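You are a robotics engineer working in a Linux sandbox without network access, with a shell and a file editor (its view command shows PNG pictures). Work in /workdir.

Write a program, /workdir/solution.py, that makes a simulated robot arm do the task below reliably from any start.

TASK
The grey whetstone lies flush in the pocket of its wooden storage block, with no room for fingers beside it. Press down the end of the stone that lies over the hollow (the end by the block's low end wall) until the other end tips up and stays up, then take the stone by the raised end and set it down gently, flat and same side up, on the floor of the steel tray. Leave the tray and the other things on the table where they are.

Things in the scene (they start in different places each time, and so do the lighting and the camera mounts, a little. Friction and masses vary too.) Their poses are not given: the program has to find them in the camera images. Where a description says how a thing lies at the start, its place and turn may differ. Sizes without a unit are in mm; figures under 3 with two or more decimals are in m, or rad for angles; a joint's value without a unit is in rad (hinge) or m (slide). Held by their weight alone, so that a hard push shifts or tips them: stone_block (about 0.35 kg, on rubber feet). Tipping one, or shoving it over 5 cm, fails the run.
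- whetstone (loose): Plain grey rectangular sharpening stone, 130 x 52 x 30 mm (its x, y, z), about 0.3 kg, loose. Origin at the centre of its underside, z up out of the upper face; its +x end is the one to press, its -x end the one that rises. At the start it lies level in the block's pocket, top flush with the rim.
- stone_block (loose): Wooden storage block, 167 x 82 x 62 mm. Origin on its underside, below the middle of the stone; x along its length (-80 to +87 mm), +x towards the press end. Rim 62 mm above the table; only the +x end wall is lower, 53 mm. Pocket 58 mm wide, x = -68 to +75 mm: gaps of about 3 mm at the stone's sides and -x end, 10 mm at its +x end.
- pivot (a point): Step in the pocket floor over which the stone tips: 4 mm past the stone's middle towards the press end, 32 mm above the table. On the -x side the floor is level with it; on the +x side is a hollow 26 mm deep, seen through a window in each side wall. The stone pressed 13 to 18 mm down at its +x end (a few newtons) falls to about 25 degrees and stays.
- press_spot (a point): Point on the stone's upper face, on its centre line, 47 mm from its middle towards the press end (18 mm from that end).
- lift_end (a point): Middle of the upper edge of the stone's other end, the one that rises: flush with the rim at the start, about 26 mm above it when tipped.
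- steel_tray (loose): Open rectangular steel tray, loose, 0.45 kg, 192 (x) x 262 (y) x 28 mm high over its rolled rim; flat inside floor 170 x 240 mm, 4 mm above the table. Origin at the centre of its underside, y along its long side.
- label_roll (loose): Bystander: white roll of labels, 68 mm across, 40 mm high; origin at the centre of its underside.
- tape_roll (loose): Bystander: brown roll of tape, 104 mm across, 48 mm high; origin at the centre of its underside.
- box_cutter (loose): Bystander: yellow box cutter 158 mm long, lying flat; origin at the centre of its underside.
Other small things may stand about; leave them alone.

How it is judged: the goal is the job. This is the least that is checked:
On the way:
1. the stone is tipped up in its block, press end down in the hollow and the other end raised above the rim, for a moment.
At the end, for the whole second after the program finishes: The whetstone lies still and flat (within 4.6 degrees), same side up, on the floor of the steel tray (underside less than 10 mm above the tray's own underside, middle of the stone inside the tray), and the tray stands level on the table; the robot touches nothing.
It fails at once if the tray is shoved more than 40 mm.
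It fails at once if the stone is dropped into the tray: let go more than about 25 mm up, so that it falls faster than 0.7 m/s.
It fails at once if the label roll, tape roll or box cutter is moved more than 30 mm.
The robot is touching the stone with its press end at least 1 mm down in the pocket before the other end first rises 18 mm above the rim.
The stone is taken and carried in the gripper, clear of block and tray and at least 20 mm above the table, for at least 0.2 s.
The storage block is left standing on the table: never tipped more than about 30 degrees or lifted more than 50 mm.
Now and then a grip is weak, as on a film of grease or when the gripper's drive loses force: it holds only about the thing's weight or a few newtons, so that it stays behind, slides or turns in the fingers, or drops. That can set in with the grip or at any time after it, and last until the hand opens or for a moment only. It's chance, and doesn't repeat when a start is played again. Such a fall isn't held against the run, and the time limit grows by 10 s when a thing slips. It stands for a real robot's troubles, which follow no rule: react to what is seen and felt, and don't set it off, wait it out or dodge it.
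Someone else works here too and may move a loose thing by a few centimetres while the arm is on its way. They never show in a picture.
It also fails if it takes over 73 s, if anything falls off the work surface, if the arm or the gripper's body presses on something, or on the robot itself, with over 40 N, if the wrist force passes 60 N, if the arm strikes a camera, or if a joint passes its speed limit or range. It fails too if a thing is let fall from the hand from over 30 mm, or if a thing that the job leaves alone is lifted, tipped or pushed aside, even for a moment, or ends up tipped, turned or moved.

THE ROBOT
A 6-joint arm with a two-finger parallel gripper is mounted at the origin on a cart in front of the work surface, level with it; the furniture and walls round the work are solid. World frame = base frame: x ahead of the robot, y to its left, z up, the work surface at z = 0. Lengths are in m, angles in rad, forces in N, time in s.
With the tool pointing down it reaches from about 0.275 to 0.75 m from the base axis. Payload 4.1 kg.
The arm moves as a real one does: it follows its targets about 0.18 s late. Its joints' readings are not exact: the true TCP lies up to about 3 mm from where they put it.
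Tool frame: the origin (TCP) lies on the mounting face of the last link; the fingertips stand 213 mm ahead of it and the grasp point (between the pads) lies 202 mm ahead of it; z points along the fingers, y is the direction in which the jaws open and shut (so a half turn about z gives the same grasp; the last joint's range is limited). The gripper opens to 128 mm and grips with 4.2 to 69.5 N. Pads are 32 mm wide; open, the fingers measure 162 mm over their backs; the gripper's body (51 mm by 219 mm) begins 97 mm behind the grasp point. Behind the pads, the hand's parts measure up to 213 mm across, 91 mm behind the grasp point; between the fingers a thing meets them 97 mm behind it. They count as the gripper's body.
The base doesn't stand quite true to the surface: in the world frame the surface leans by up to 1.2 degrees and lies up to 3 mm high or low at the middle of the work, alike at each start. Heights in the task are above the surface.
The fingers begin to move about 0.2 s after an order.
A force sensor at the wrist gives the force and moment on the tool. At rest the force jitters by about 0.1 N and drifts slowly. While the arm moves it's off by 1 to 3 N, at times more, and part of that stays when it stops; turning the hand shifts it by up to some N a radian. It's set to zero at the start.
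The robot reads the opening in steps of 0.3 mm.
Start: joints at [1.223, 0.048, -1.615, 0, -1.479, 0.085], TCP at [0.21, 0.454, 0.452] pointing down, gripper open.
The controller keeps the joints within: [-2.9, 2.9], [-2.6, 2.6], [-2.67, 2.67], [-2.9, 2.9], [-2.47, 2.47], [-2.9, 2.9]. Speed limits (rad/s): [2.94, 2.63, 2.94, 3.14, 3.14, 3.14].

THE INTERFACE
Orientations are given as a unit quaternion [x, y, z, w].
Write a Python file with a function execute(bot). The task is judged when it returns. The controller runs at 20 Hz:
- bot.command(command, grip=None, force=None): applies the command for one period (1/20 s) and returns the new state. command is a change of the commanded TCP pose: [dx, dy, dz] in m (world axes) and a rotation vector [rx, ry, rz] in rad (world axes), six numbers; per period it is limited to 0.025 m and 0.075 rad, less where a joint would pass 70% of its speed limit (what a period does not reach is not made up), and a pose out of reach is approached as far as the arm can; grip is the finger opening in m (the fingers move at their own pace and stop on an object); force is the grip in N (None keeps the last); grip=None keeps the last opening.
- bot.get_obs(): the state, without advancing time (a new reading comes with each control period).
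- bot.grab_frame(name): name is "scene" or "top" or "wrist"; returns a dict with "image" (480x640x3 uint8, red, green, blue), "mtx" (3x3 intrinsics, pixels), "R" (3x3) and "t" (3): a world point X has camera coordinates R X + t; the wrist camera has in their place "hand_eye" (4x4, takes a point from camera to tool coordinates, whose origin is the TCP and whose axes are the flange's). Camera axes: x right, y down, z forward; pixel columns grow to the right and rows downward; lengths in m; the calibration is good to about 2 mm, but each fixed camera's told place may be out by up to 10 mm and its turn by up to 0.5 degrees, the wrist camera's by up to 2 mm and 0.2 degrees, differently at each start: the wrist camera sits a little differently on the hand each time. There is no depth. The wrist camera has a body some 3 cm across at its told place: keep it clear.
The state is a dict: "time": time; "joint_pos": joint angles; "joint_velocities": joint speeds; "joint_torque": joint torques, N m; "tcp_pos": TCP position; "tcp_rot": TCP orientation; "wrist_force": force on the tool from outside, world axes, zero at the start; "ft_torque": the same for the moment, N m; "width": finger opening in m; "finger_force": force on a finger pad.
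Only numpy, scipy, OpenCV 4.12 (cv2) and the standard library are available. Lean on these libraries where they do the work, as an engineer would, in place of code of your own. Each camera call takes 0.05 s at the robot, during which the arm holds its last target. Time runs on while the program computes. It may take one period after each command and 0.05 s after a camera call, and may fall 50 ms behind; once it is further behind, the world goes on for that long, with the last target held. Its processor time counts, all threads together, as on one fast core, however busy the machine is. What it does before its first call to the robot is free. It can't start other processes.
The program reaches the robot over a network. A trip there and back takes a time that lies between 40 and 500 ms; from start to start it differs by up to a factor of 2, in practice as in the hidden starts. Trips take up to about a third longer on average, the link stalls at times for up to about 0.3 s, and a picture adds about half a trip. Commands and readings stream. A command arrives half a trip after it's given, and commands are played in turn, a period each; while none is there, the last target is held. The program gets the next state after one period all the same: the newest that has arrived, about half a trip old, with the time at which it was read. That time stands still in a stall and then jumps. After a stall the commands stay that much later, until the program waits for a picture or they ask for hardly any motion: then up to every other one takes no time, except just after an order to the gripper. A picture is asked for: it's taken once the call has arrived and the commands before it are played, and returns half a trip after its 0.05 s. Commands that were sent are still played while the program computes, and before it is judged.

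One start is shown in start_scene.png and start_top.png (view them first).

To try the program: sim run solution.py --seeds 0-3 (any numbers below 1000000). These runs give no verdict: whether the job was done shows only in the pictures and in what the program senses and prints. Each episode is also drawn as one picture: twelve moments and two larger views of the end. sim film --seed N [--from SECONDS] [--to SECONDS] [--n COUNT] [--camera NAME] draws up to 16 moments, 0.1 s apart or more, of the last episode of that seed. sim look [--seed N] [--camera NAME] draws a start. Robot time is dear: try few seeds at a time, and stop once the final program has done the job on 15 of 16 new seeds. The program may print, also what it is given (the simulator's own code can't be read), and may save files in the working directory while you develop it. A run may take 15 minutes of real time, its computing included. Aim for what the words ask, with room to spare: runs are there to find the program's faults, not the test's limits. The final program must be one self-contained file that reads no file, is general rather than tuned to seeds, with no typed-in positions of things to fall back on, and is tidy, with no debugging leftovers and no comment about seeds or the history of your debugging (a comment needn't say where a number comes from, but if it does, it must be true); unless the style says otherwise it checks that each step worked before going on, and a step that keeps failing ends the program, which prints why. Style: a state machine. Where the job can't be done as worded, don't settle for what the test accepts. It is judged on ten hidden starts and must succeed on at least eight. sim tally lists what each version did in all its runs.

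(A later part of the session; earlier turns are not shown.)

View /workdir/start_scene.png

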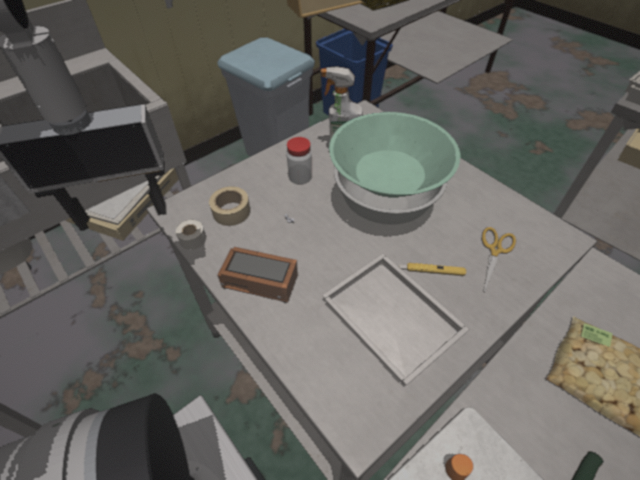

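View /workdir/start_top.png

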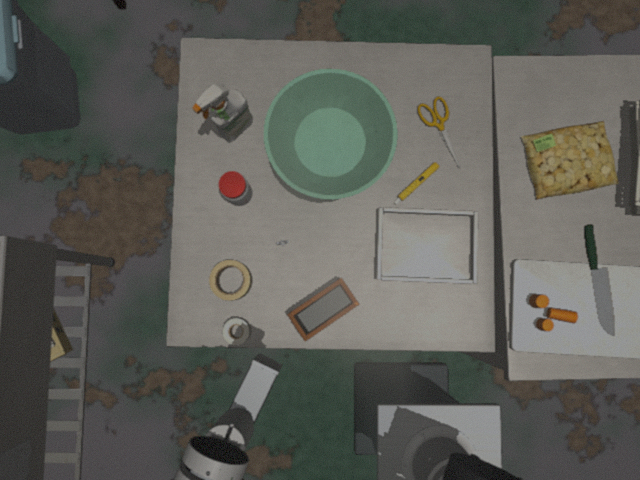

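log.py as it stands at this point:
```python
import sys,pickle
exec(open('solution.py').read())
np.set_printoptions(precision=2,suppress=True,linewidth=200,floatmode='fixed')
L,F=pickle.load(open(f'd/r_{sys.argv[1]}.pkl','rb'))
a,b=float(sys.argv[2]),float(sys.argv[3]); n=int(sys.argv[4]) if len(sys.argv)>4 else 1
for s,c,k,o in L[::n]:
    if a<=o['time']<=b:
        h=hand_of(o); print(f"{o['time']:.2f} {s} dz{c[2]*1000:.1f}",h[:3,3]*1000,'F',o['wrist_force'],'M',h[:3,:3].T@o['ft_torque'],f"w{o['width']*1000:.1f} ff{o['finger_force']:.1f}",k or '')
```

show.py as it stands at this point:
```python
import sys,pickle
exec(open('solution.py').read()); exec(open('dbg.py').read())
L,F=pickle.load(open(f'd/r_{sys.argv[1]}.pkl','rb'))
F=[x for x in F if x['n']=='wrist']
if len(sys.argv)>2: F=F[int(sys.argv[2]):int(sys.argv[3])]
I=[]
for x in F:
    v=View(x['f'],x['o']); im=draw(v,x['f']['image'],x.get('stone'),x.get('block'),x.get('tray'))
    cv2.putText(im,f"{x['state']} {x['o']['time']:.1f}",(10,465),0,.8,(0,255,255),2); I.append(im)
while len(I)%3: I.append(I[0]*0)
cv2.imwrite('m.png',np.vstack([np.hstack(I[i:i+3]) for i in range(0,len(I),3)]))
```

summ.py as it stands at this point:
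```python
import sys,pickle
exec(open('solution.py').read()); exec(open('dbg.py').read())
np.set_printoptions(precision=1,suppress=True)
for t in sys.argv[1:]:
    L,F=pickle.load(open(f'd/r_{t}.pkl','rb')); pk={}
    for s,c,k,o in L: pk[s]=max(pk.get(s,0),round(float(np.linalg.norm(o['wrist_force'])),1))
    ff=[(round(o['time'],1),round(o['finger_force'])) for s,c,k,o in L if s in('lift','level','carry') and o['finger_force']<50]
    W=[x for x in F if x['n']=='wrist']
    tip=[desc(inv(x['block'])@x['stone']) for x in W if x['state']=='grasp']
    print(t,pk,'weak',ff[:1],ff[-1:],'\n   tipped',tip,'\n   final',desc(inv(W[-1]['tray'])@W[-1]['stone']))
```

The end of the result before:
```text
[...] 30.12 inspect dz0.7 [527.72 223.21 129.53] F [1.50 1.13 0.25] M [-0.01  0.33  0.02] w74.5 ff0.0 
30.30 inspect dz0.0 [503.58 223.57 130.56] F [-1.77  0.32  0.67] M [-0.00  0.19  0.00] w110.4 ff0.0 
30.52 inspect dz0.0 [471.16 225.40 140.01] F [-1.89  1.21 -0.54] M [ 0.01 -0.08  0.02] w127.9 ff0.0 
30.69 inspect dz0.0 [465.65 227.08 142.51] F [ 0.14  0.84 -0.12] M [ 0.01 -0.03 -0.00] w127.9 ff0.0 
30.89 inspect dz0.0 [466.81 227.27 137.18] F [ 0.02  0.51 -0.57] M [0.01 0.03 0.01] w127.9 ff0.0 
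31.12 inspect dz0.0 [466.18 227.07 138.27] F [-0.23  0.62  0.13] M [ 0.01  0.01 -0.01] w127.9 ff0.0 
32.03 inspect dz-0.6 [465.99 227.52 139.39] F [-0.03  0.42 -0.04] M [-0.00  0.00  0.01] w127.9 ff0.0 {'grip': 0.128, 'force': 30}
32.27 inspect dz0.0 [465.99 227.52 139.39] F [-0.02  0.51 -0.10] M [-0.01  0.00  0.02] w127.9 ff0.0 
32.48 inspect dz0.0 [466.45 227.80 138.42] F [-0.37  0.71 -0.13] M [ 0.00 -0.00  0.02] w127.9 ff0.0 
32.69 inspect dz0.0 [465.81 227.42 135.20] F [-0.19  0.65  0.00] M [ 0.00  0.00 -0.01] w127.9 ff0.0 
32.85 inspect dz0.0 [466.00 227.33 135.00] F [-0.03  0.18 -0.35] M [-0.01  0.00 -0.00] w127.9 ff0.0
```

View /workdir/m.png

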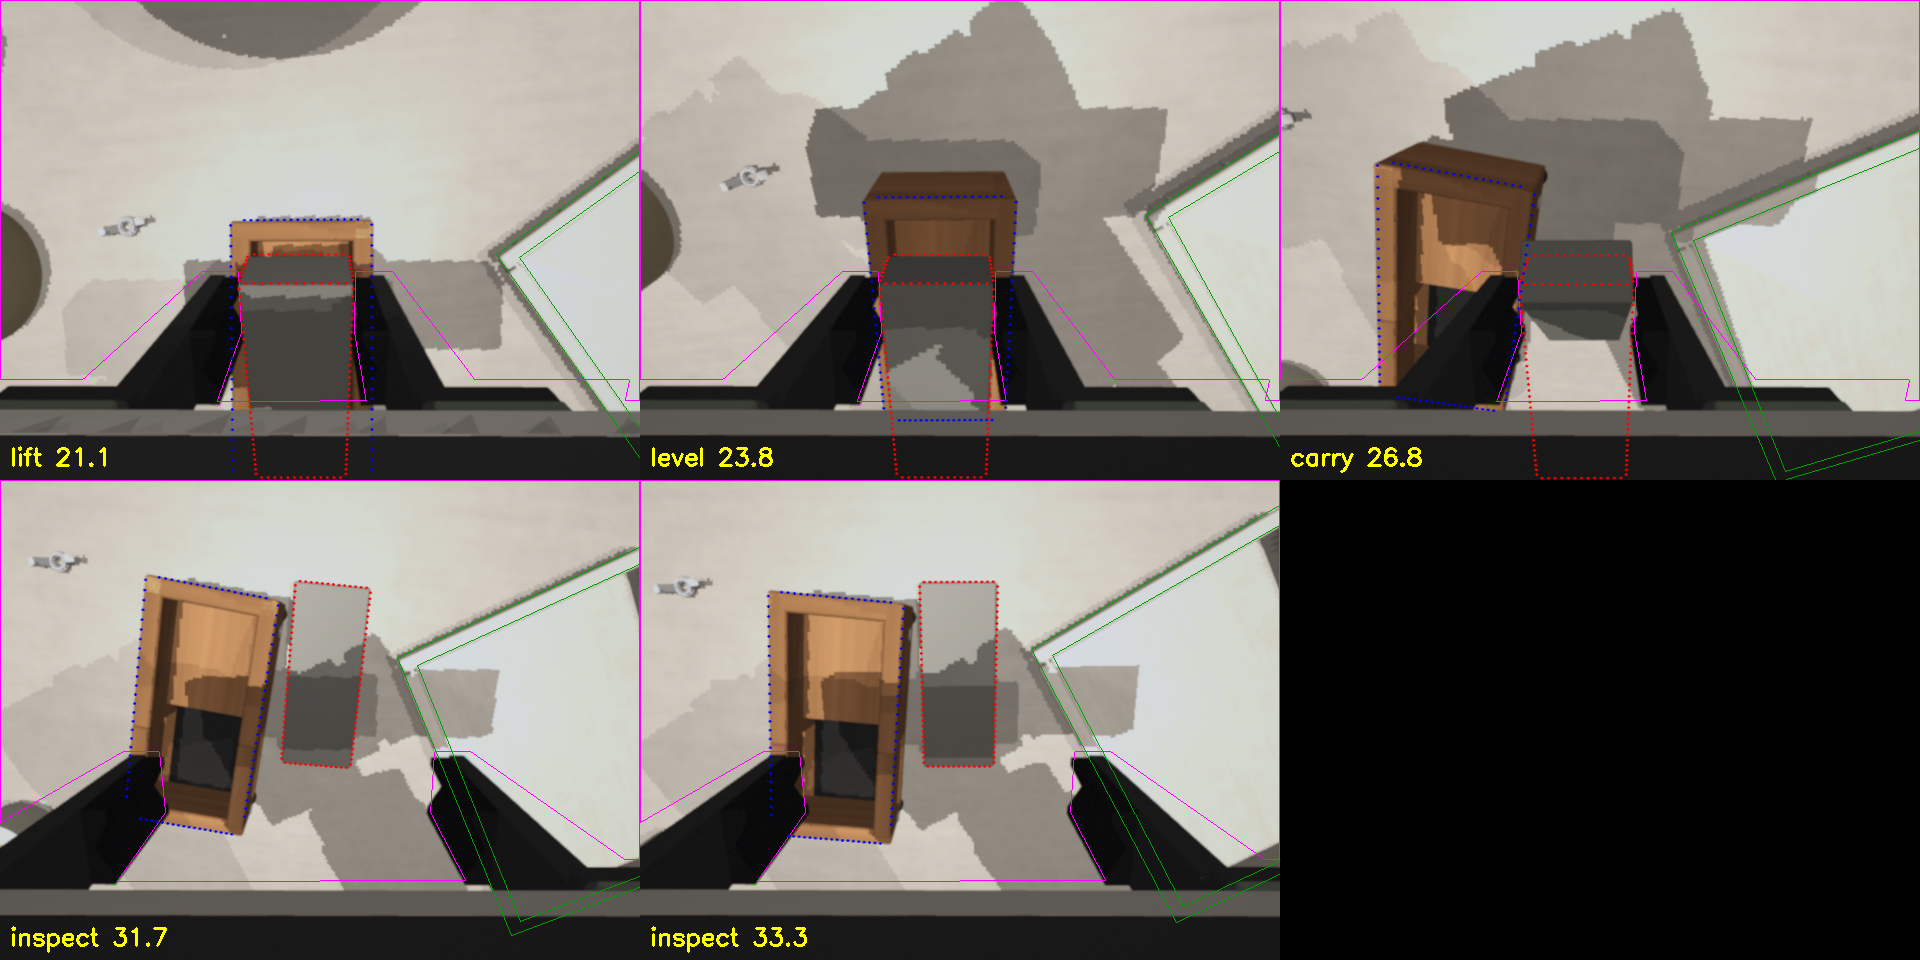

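```bash
cd /workdir && cat > t11.py <<'E'
import sys,pickle
exec(open('solution.py').read()); exec(open('dbg.py').read())
np.set_printoptions(precision=1,suppress=True,linewidth=200)
for t in sys.argv[1:]:
    L,F=pickle.load(open(f'd/r_{t}.pkl','rb'))
    t0=next(o['time'] for s,c,k,o in L if s=='put_back')
    x=[x for x in F if x['n']=='wrist' and x['o']['time']<=t0+.01][-1]
    class B:
        def get_obs(s): return x['o']
    j=Job(B()); j.block=x['block']; j.tray=x['tray']; j.held=x['held']
    v0=[y for y in F if y['n']=='wrist'][0]; v=View(v0['f'],v0['o']); j.tint=np.median(values_at(v,v.redness(),apply(v0['block']@LEVEL_IN_BLOCK,STONE_CORE)))
    v=View(x['f'],x['o']); print(j.slip_in_fingers(v)); st=v.hand@j.held
    print('stone',desc(st),'in block',desc(inv(j.block)@st),'hand',desc(inv(j.block)@v.hand),'tray in block',desc(inv(j.block)@j.tray))
    print('height',height_above(apply(st,UNDERSIDE),j.block,j.tray), apply(inv(j.block)@st,STONE_CORNERS)*1000)
    sh=plan_drag(v.hand,st,j.block,j.tray); print('drag',sh*1000, j.block[:3,:3].T@sh*1000)
    p,s2=plan_swivel(shifted(v.hand,sh),shifted(st,sh),j.block,j.tray); print(np.array(p)*1000,desc(s2))
    cv2.imwrite(f'm_{t}.png',draw(v,x['f']['image'],st,j.block,j.tray))
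E
python3 t11.py 29406_wc 27612_ws; python3 log.py 27612_ws 26 40 3 | cut -c1-170
```

```bash
cd /workdir && sim film --seed 12 --from 29 --to 39 --n 12
```

```text
 26.8 s  the stone has slipped in the fingers, and tilts 45 degrees
0.7924987648056042
stone [495.1 220.   45.5] ypr [-174.8   45.4   -0.1] in block [-25.3  75.3  47.1] ypr [11.3 47.1  0.3] hand [-38.2  72.9 101.5] ypr [-169.     8.3  179.7] tray in block [ -8.8 281.5   1. ] ypr [-54.3   0.9  -1.4]
height 2.456745018037667e-05 [[-63.7  41.2  94.6]
 [-42.1  45.3 115. ]
 [-73.6  92.2  94.8]
 [-52.1  96.3 115.2]
 [ 23.1  58.5  -0.6]
 [ 44.7  62.6  19.8]
 [ 13.2 109.5  -0.4]
 [ 34.7 113.6  20. ]]
drag [0. 0. 0.] [0. 0. 0.]
[[509.8 221.   99.5]
 [514.3 221.4  97. ]
 [518.7 221.8  94.4]
 [522.9 222.2  91.6]] [501.9 220.6  39.7] ypr [-174.8   38.6   -0.1]
 31.4 s  the stone has slipped in the fingers, and tilts 61 degrees
1.0645547730504399
stone [497.1  50.8  22.2] ypr [145.7  61.   -0.3] in block [-134.9  175.3   27. ] ypr [ 6.3 62.9  0.2] hand [-129.   175.5   68.5] ypr [-173.9    8.   179.8] tray in block [-95.5 186.3   3.3] ypr [-73.9   0.6  -1.9]
height -0.03851386720861803 [[-161.5  146.2   84.9]
 [-134.9  149.    98.5]
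 [-167.   197.9   85. ]
 [-140.4  200.7   98.6]
 [-102.7  152.7  -30.9]
 [ -76.1  155.5  -17.2]
 [-108.2  204.4  -30.8]
 [ -81.7  207.2  -17.1]]
drag [0. 0. 0.] [0. 0. 0.]
[[493.6  53.5  63.8]
 [497.3  51.   62.7]] [499.4  49.2  20.9] ypr [145.7  58.8  -0.3]
26.12 carry dz0.0 [534.37 234.91 129.89] F [ 0.46  0.34 -2.53] M [0.05 0.43 0.00] w51.7 ff60.0 
26.22 carry dz0.0 [533.39 229.76 129.81] F [-0.17  0.25 -1.98] M [0.06 0.43 0.00] w51.7 ff60.0 
26.42 carry dz0.0 [530.08 215.74 129.62] F [-0.80  0.82 -3.15] M [-0.00  0.43 -0.01] w51.7 ff60.0 
26.57 carry dz0.0 [527.29 202.58 129.84] F [-0.72  0.49 -1.63] M [ 0.02  0.48 -0.03] w51.7 ff60.0 
26.71 carry dz0.0 [524.54 190.26 129.83] F [-0.27  0.87 -1.86] M [ 0.01  0.48 -0.03] w51.7 ff60.0 
26.86 carry dz0.0 [521.14 175.35 129.76] F [-0.18 -0.14 -1.53] M [ 0.04  0.47 -0.03] w51.7 ff60.0 
27.02 carry dz0.0 [517.24 158.01 129.78] F [ 0.68  0.85 -1.69] M [-0.00  0.45 -0.04] w51.7 ff60.0 
27.14 carry dz0.0 [514.47 145.69 129.78] F [ 0.08  0.22 -1.42] M [ 0.01  0.46 -0.03] w51.7 ff60.0 
27.32 carry dz0.0 [510.46 127.42 129.75] F [-0.00  0.05 -2.56] M [-0.01  0.46 -0.02] w51.7 ff60.0 
27.44 carry dz0.0 [507.79 114.87 129.71] F [-0.65  0.59 -2.17] M [0.02 0.46 0.00] w51.7 ff60.0 
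27.56 carry dz0.0 [505.19 103.69 129.71] F [-0.90  0.00 -2.64] M [ 0.02  0.47 -0.02] w51.7 ff60.0 
27.70 carry dz0.0 [502.21  91.17 129.72] F [-1.59  0.71 -2.66] M [-0.01  0.46 -0.03] w51.7 ff60.0 
27.92 carry dz0.0 [498.42  74.91 129.71] F [-1.24 -0.30 -1.82] M [-0.01  0.45 -0.02] w51.7 ff60.0 
28.07 carry dz0.0 [496.38  66.12 129.71] F [-0.74 -0.42 -2.63] M [0.04 0.47 0.00] w51.7 ff60.0 
28.16 carry dz0.0 [495.39  61.86 129.71] F [-0.53  0.53 -2.14] M [-0.02  0.49 -0.05] w51.7 ff60.0 
28.34 carry dz0.0 [494.04  56.07 129.70] F [-0.29 -0.05 -1.56] M [-0.01  0.46 -0.02] w51.7 ff60.0 
28.52 carry dz0.0 [493.56  54.03 129.70] F [-0.68  0.24 -2.09] M [-0.00  0.47 -0.02] w51.7 ff60.0 
29.77 set_down dz-2.4 [493.44  53.58 129.71] F [-0.25  0.50 -2.01] M [-0.02  0.46 -0.02] w51.7 ff60.0 
29.85 set_down dz-4.7 [493.44  53.58 129.72] F [-0.27  0.46 -2.09] M [ 0.00  0.45 -0.02] w51.7 ff60.0 
30.05 set_down dz-5.7 [493.07  53.54 129.41] F [-1.03  0.69 -2.92] M [-0.03  0.22 -0.02] w52.0 ff4.2 
30.19 set_down dz-5.2 [494.42  53.58 125.49] F [ 0.22  0.89 -1.18] M [-0.01  0.62 -0.05] w52.0 ff4.2 
30.37 set_down dz-3.3 [493.34  53.35 112.14] F [-1.98  2.37  9.13] M [ 0.48 -0.60 -0.07] w52.0 ff4.2 
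30.50 set_down dz-0.5 [493.66  53.49  99.93] F [-2.46  3.31  9.50] M [ 0.52 -0.61 -0.10] w52.0 ff4.2 
30.64 set_down dz0.0 [492.87  53.31  84.70] F [-3.19  1.43  5.58] M [ 0.05 -0.46 -0.04] w52.0 ff4.2 
30.79 set_down dz0.0 [491.96  53.05  70.57] F [-2.04  1.50  1.14] M [ 0.03 -0.01 -0.05] w52.0 ff4.2 
30.98 set_down dz0.0 [492.31  53.28  63.87] F [-2.47  0.73  0.95] M [-0.17 -0.07 -0.01] w52.0 ff4.2 
32.09 put_back dz0.0 [493.54  53.53  63.77] F [-1.60  0.22 -0.01] M [-0.20  0.13  0.02] w52.0 ff4.2 
32.24 put_back dz0.0 [493.53  53.52  63.77] F [-1.44  0.11 -0.06] M [-0.17  0.13  0.01] w52.0 ff4.2 
32.41 put_back dz-0.7 [493.53  53.52  63.76] F [-1.42  0.22 -0.10] M [-0.17  0.16  0.01] w52.0 ff4.2 
32.49 put_back dz0.0 [493.53  53.53  63.76] F [-1.26  0.19 -0.25] M [-0.15  0.15  0.01] w52.0 ff4.2 
32.58 put_back dz0.0 [493.53  53.52  63.76] F [-1.35  0.27 -0.37] M [-0.16  0.15  0.02] w52.0 ff4.2 
32.85 put_back dz0.0 [495.72  52.44  63.36] F [-2.17  1.38  1.47] M [-0.08 -0.10 -0.01] w52.0 ff4.2 
32.99 put_back dz0.0 [497.44  51.57  62.39] F [-1.71  1.32  1.20] M [ 0.06 -0.05 -0.06] w52.0 ff4.2 
33.15 release dz0.0 [497.36  51.50  62.18] F [-1.85  1.19  0.90] M [ 0.11 -0.05 -0.06] w52.0 ff4.2 
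33.30 release dz0.0 [497.37  51.37  62.33] F [-1.06  0.64 -1.47] M [ 0.12  0.10 -0.08] w52.0 ff4.2 
33.43 release dz0.0 [497.19  51.19  62.39] F [-0.83  0.51 -1.83] M [ 0.06  0.19 -0.04] w52.0 ff30.0 
33.58 release dz0.0 [497.15  51.09  62.48] F [-0.66  0.08 -0.23] M [ 0.00  0.25 -0.02] w56.4 ff0.0 
33.73 release dz0.0 [497.16  51.06  62.59] F [-0.59  0.20  0.05] M [ 0.00  0.25 -0.03] w69.2 ff0.0 
33.91 release dz0.8 [497.15  51.00  62.61] F [-0.60  0.10 -0.01] M [ 0.01  0.24 -0.01] w70.1 ff0.0 
34.05 release dz4.7 [497.14  50.99  62.61] F [-0.65  0.27  0.38] M [ 0.01  0.26 -0.02] w70.1 ff0.0 
34.19 release dz5.4 [497.07  50.98  62.62] F [-0.29  0.17  0.15] M [ 0.02  0.25 -0.02] w70.1 ff0.0 
34.33 release dz2.3 [496.26  50.76  64.05] F [-0.75  0.46 -0.22] M [ 0.01  0.25 -0.03] w70.1 ff0.0 
34.48 inspect dz2.0 [497.67  49.74  74.17] F [-0.46 -0.02  0.21] M [ 0.00  0.23 -0.02] w70.1 ff0.0 
34.65 inspect dz4.5 [502.06  48.51  90.14] F [-0.03  0.23  0.67] M [ 0.01  0.24 -0.02] w70.1 ff0.0 
34.77 inspect dz4.2 [503.56  47.69  98.66] F [0.63 0.25 0.94] M [ 0.01  0.22 -0.01] w70.1 ff0.0 
34.95 inspect dz1.7 [502.10  48.13 103.16] F [ 0.31 -0.91  0.33] M [ 0.00  0.33 -0.02] w74.5 ff0.0 
35.07 inspect dz0.0 [495.33  53.59 107.76] F [ 0.28  0.46 -1.12] M [ 0.00  0.25 -0.02] w96.5 ff0.0 
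35.24 inspect dz0.0 [483.06  66.66 123.54] F [-0.76 -1.25 -0.24] M [ 0.04  0.07 -0.01] w125.9 ff0.0 
35.38 inspect dz0.0 [476.38  75.28 134.33] F [-1.32  0.96  0.70] M [ 0.01 -0.06 -0.03] w127.9 ff0.0 
35.55 inspect dz0.0 [476.35  77.38 136.30] F [0.07 1.50 1.15] M [ 0.03  0.04 -0.03] w127.9 ff0.0 
35.70 inspect dz0.0 [475.95  76.63 132.96] F [-0.53  0.37  0.46] M [ 0.02  0.03 -0.01] w127.9 ff0.0 
35.83 inspect dz0.0 [475.96  76.50 133.13] F [-0.23  0.33  0.49] M [ 0.03  0.03 -0.02] w127.9 ff0.0 
36.01 inspect dz0.0 [476.14  76.73 134.68] F [-0.79  0.28  0.24] M [ 0.03  0.04 -0.02] w127.9 ff0.0
```

```text
picture: /workdir/pics/part_2_12.png
```

View /workdir/pics/part_2_12.png

View /workdir/m_27612_ws.png

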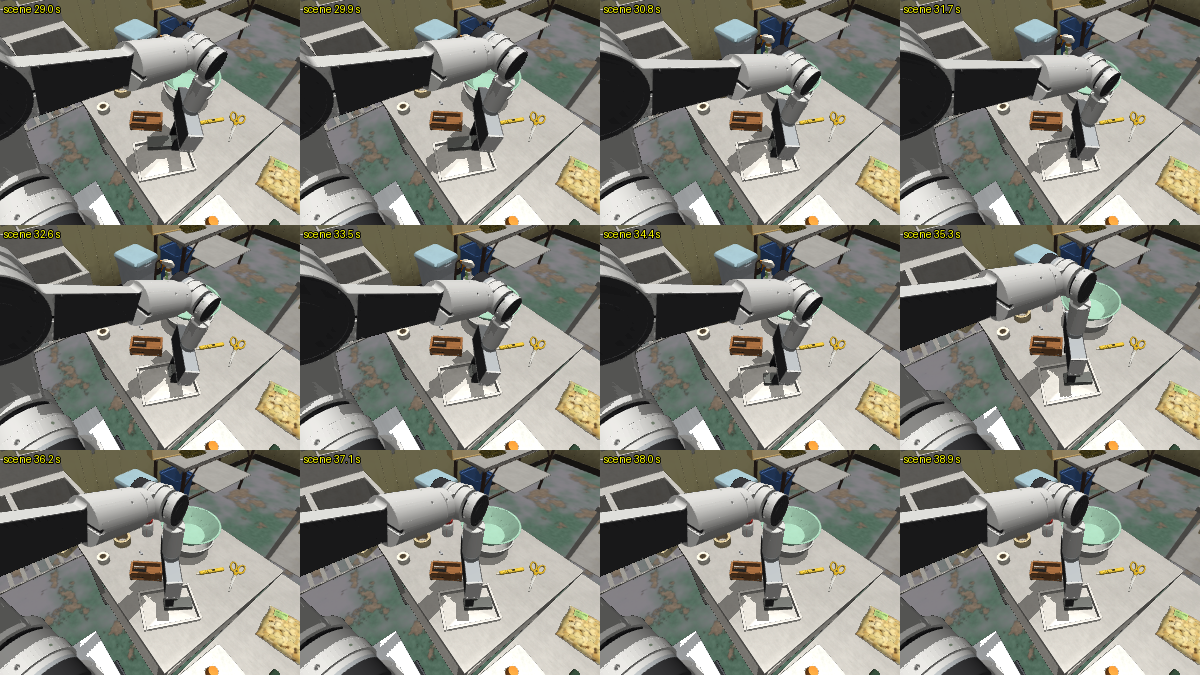

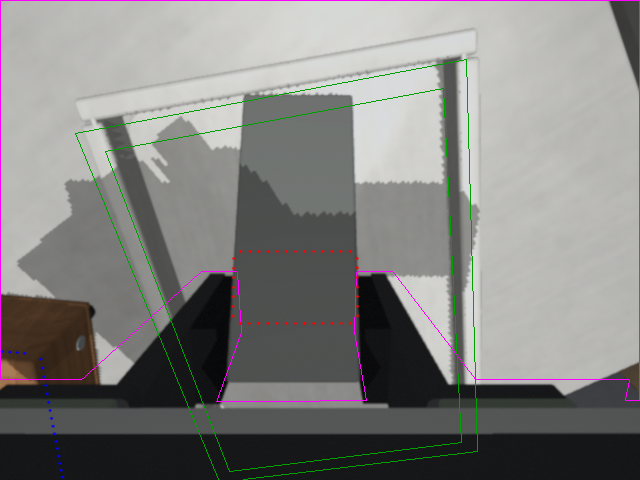

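```bash
cd /workdir && sim film --seed 12 --from 29.9 --to 31.0 --n 12 --camera wrist
```

```text
picture: /workdir/pics/part_3_12.png
```

View /workdir/pics/part_3_12.png

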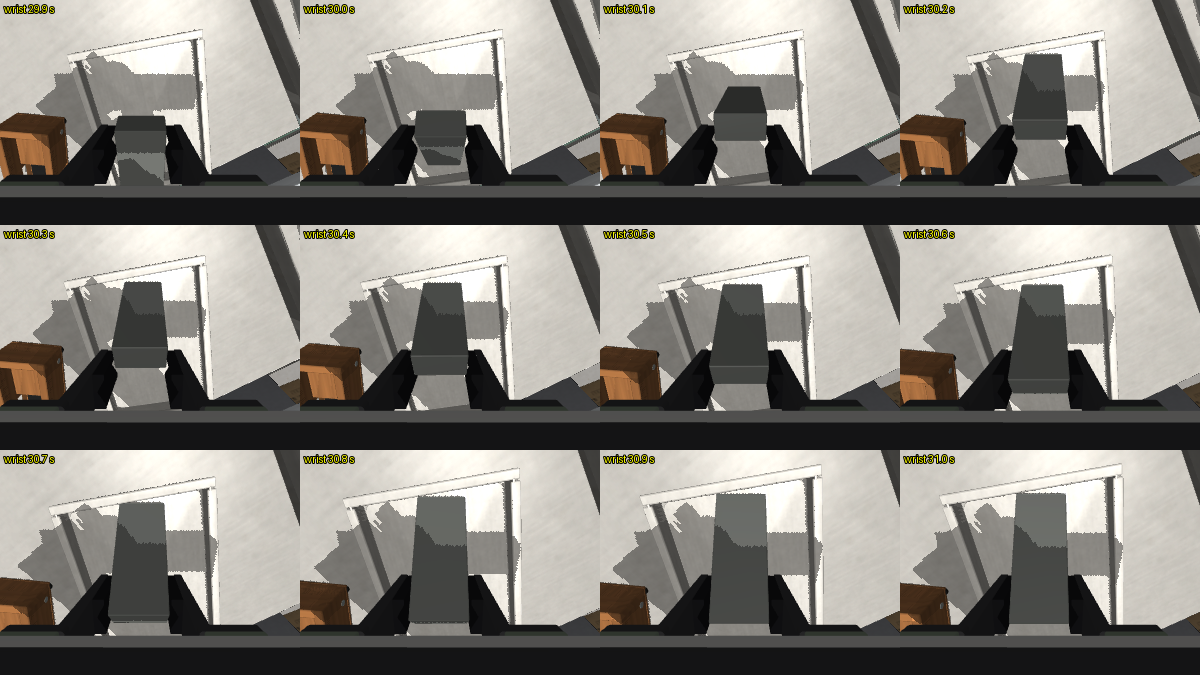

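```bash
cd /workdir && cat > t12.py <<'E'
import sys,pickle,glob
exec(open('solution.py').read()); exec(open('dbg.py').read())
I=[]
for f in sorted(glob.glob('d/r_*.pkl')):
    L,F=pickle.load(open(f,'rb'))
    z=[hand_of(o)[2,3] for s,c,k,o in L if s=='carry']
    ff=[(round(o['time'],1),round(o['finger_force'],1)) for s,c,k,o in L if s in('lift','level','carry') and o['finger_force']<50]
    print(f, round(max(z),3) if z else None, ff[:1], len(ff))
L,F=pickle.load(open('d/r_27612_ws.pkl','rb'))
cv2.imwrite('m.png',cv2.resize(np.hstack([x['f']['image'][...,::-1] for x in F[:2]]),None,fx=1.5,fy=1.5))
E
python3 t12.py
```

View /workdir/m.png

```text
d/r_26601_a.pkl 0.108 [] 0
d/r_27362_wl.pkl 0.109 [(19.2, 4.2)] 21
d/r_27612_ws.pkl 0.13 [] 0
d/r_28822_wv.pkl 0.13 [(18.6, 41.0)] 22
d/r_29406_wc.pkl 0.101 [(25.5, 4.2)] 21
d/r_29440_a.pkl 0.107 [] 0
d/r_30038_a.pkl 0.104 [] 0
d/r_30297_a.pkl 0.106 [] 0
d/r_30394_a.pkl 0.11 [(22.9, 30.0)] 10
d/r_30466_dc.pkl 0.125 [(25.0, 30.0)] 26
d/r_30931_a.pkl 0.106 [] 0
```

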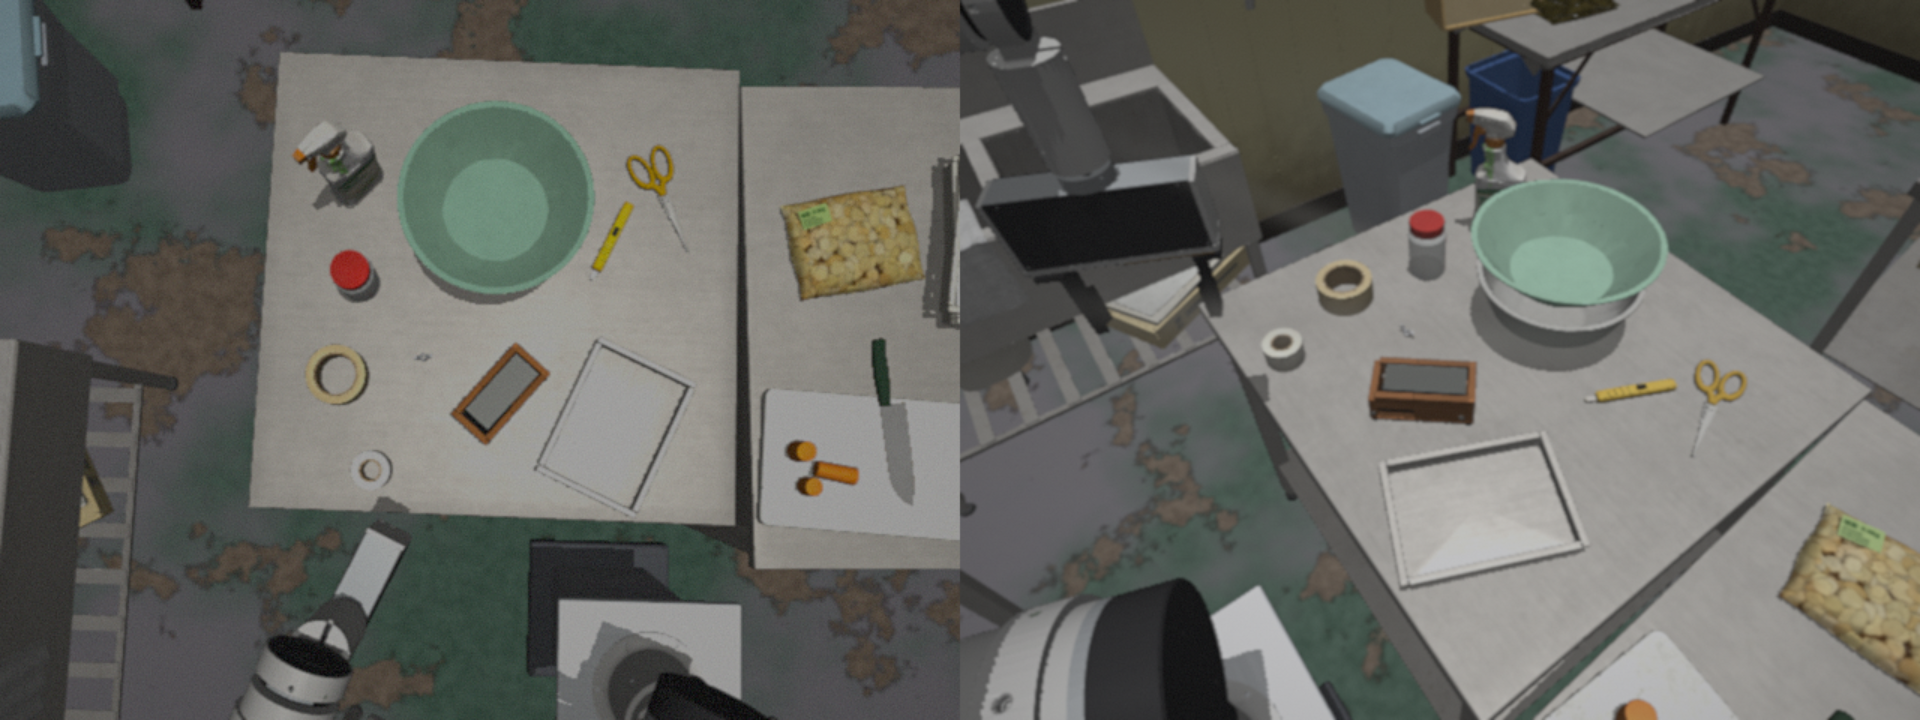

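```bash
cd /workdir && cat > t13.py <<'E'
import sys,pickle,glob
from scipy.optimize import least_squares
exec(open('solution.py').read()); exec(open('dbg.py').read())
np.set_printoptions(precision=3,suppress=True)
for f in sorted(glob.glob('d/r_*.pkl')):
    L,F=pickle.load(open(f,'rb'))
    V=[View(x['f'],x['o']) for x in F[:2]]; C=[]
    for v in V:
        m=((v.log[...,1]-v.log[...,0]>0.15)&(v.log[...,1]>4.3)&(v.log[...,1]>v.log[...,2])).astype(np.uint8)
        m=cv2.morphologyEx(m,cv2.MORPH_OPEN,np.ones((5,5),np.uint8))
        cs=cv2.findContours(m,cv2.RETR_EXTERNAL,cv2.CHAIN_APPROX_NONE)[0]
        if not cs: break
        C.append(max(cs,key=cv2.contourArea)[:,0].astype(float))
    if len(C)<2: continue
    def res(p):
        r=[]
        for v,c in zip(V,C):
            d=np.c_[c,np.ones(len(c))]@inv(v.mtx).T@v.to_camera[:3,:3]
            P=v.eye+d*((p[2]-v.eye[2])/d[:,2:]); r.append(np.linalg.norm(P[:,:2]-p[:2],axis=1)-p[3])
        return np.concatenate(r)
    s=least_squares(res,[.8,.2,.15,.15],loss='cauchy',f_scale=.003); b=Bulk(V[0])
    H=[hand_of(o) for st,c,k,o in L if st in('carry','level')]
    P=np.vstack([apply(h,HAND_POINTS) for h in H]) if H else np.zeros((1,3))
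    print(f,s.x,np.median(abs(res(s.x))).round(4),'min lateral',(np.linalg.norm(P[:,:2]-s.x[:2],axis=1)-s.x[3]).min().round(3), 'map',b.clearance(P*(1,1,0)).round(3))
E
python3 t13.py
```

```text
d/r_26601_a.pkl [0.808 0.288 0.2   0.152] 0.0011 min lateral 0.074 map 0.069
d/r_27362_wl.pkl [0.816 0.291 0.177 0.156] 0.0011 min lateral 0.062 map 0.055
d/r_27612_ws.pkl [0.815 0.294 0.178 0.156] 0.004 min lateral 0.006 map 0.0
d/r_28822_wv.pkl [0.84  0.293 0.088 0.166] 0.0014 min lateral 0.021 map 0.0
d/r_29406_wc.pkl [0.073 0.083 0.838 0.312] 0.0191 min lateral 0.07 map 0.26
d/r_29440_a.pkl [0.813 0.283 0.184 0.155] 0.0014 min lateral 0.012 map 0.005
d/r_30038_a.pkl [0.808 0.288 0.19  0.153] 0.0187 min lateral -0.015 map 0.267
d/r_30297_a.pkl [0.801 0.29  0.191 0.153] 0.0037 min lateral 0.043 map 0.036
d/r_30394_a.pkl [0.816 0.294 0.176 0.156] 0.0038 min lateral 0.066 map 0.055
d/r_30466_dc.pkl [0.081 0.087 0.816 0.303] 0.0043 min lateral 0.105 map 0.0
d/r_30931_a.pkl [4386.543 -535.343    0.685 4418.763] 0.0317 min lateral -0.311 map 0.0
```

```bash
cd /workdir && cat > t14.py <<'E'
import sys,pickle,glob
exec(open('solution.py').read())
I=[]
for f in ['29406_wc','30038_a','30466_dc','28822_wv','30931_a','29440_a']:
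    L,F=pickle.load(open(f'd/r_{f}.pkl','rb')); v=View(F[0]['f'],F[0]['o']); b=Bulk(v)
    im=np.ascontiguousarray(F[0]['f']['image'][...,::-1]); n=len(b.distance)
    for c in cv2.findContours((b.distance==0).astype(np.uint8),cv2.RETR_LIST,cv2.CHAIN_APPROX_NONE)[0]:
        P=np.c_[(c[:,0]-n//2)*b.STEP+WORK_CENTRE[:2],np.full(len(c),.18)]
        cv2.polylines(im,[v.project(P).astype(np.int32)],True,(0,0,255))
    for s,c,k,o in L[::6]:
        if s in('level','carry'):
            for u in v.project(apply(hand_of(o),HAND_POINTS[::3])): cv2.circle(im,tuple(u.astype(int)),1,(255,0,0),-1)
    I.append(im)
cv2.imwrite('m.png',np.vstack([np.hstack(I[:3]),np.hstack(I[3:])]))
E
python3 t14.py
```

View /workdir/m.png

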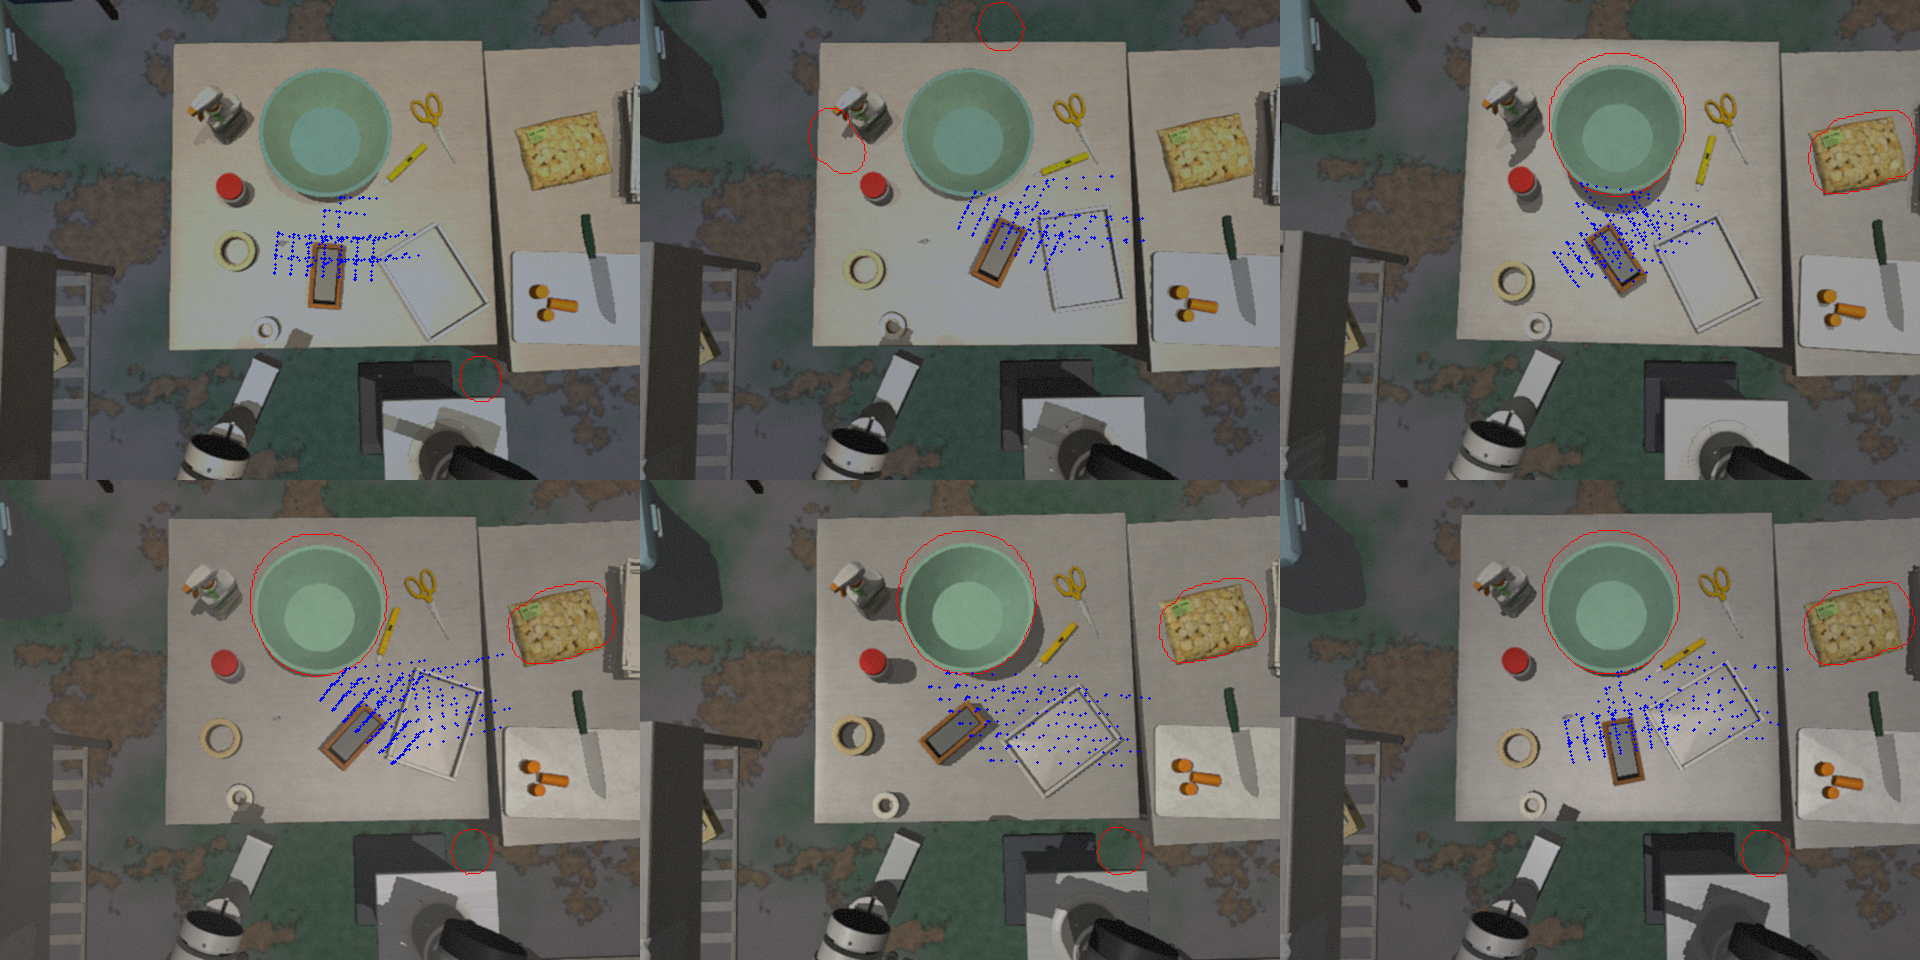

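```bash
cd /workdir && python3 show.py 30466_dc 6 15; ls . pics d | head -150 | tr '\n' ' '
```

View /workdir/m.png

```text
.: build.sh d dbg.py dev.py harness.py inj.py inj.sh inj_tmp.py log.py m.png m2.png m3.png m_27612_ws.png m_29406_wc.png part1.py part2.py pics probe0.py probe1.py show.py solution.py start_scene.png start_top.png summ.py t0.py t1.py t10.py t11.py t12.py t13.py t14.py t2.py t3.py t4.py t5.py t6.py t7.py t8.py t9.py v0.py  d: dc.pkl p0.pkl p1_413.pkl p1_505.pkl r_26601_a.pkl r_27362_wl.pkl r_27612_ws.pkl r_28822_wv.pkl r_29406_wc.pkl r_29440_a.pkl r_30038_a.pkl r_30297_a.pkl r_30394_a.pkl r_30466_dc.pkl r_30931_a.pkl s15.pkl s2.pkl wc.pkl wc2.pkl  pics: film_12_3.png film_12_4.png film_12_5.png film_12_6.png film_13_7.png film_14_8.png film_15_8.png film_16_9.png film_17_10.png film_18_8.png film_19_9.png film_1_1.png film_20_12.png film_2_11.png film_3_15.png film_4_2.png film_5_2.png film_6_2.png film_7_2.png film_8_15.png look_1.png look_10.png look_11.png look_12.png look_13.png look_14.png look_15.png look_16.png look_17.png look_18.png look_19.png look_2.png look_20.png look_21.png look_22.png look_23.png look_24.png look_25.png look_26.png look_3.png look_4.png look_5.png look_6.png look_7.png look_8.png look_9.png part_0_2.png part_1_8.png part_2_12.png part_3_12.png
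```

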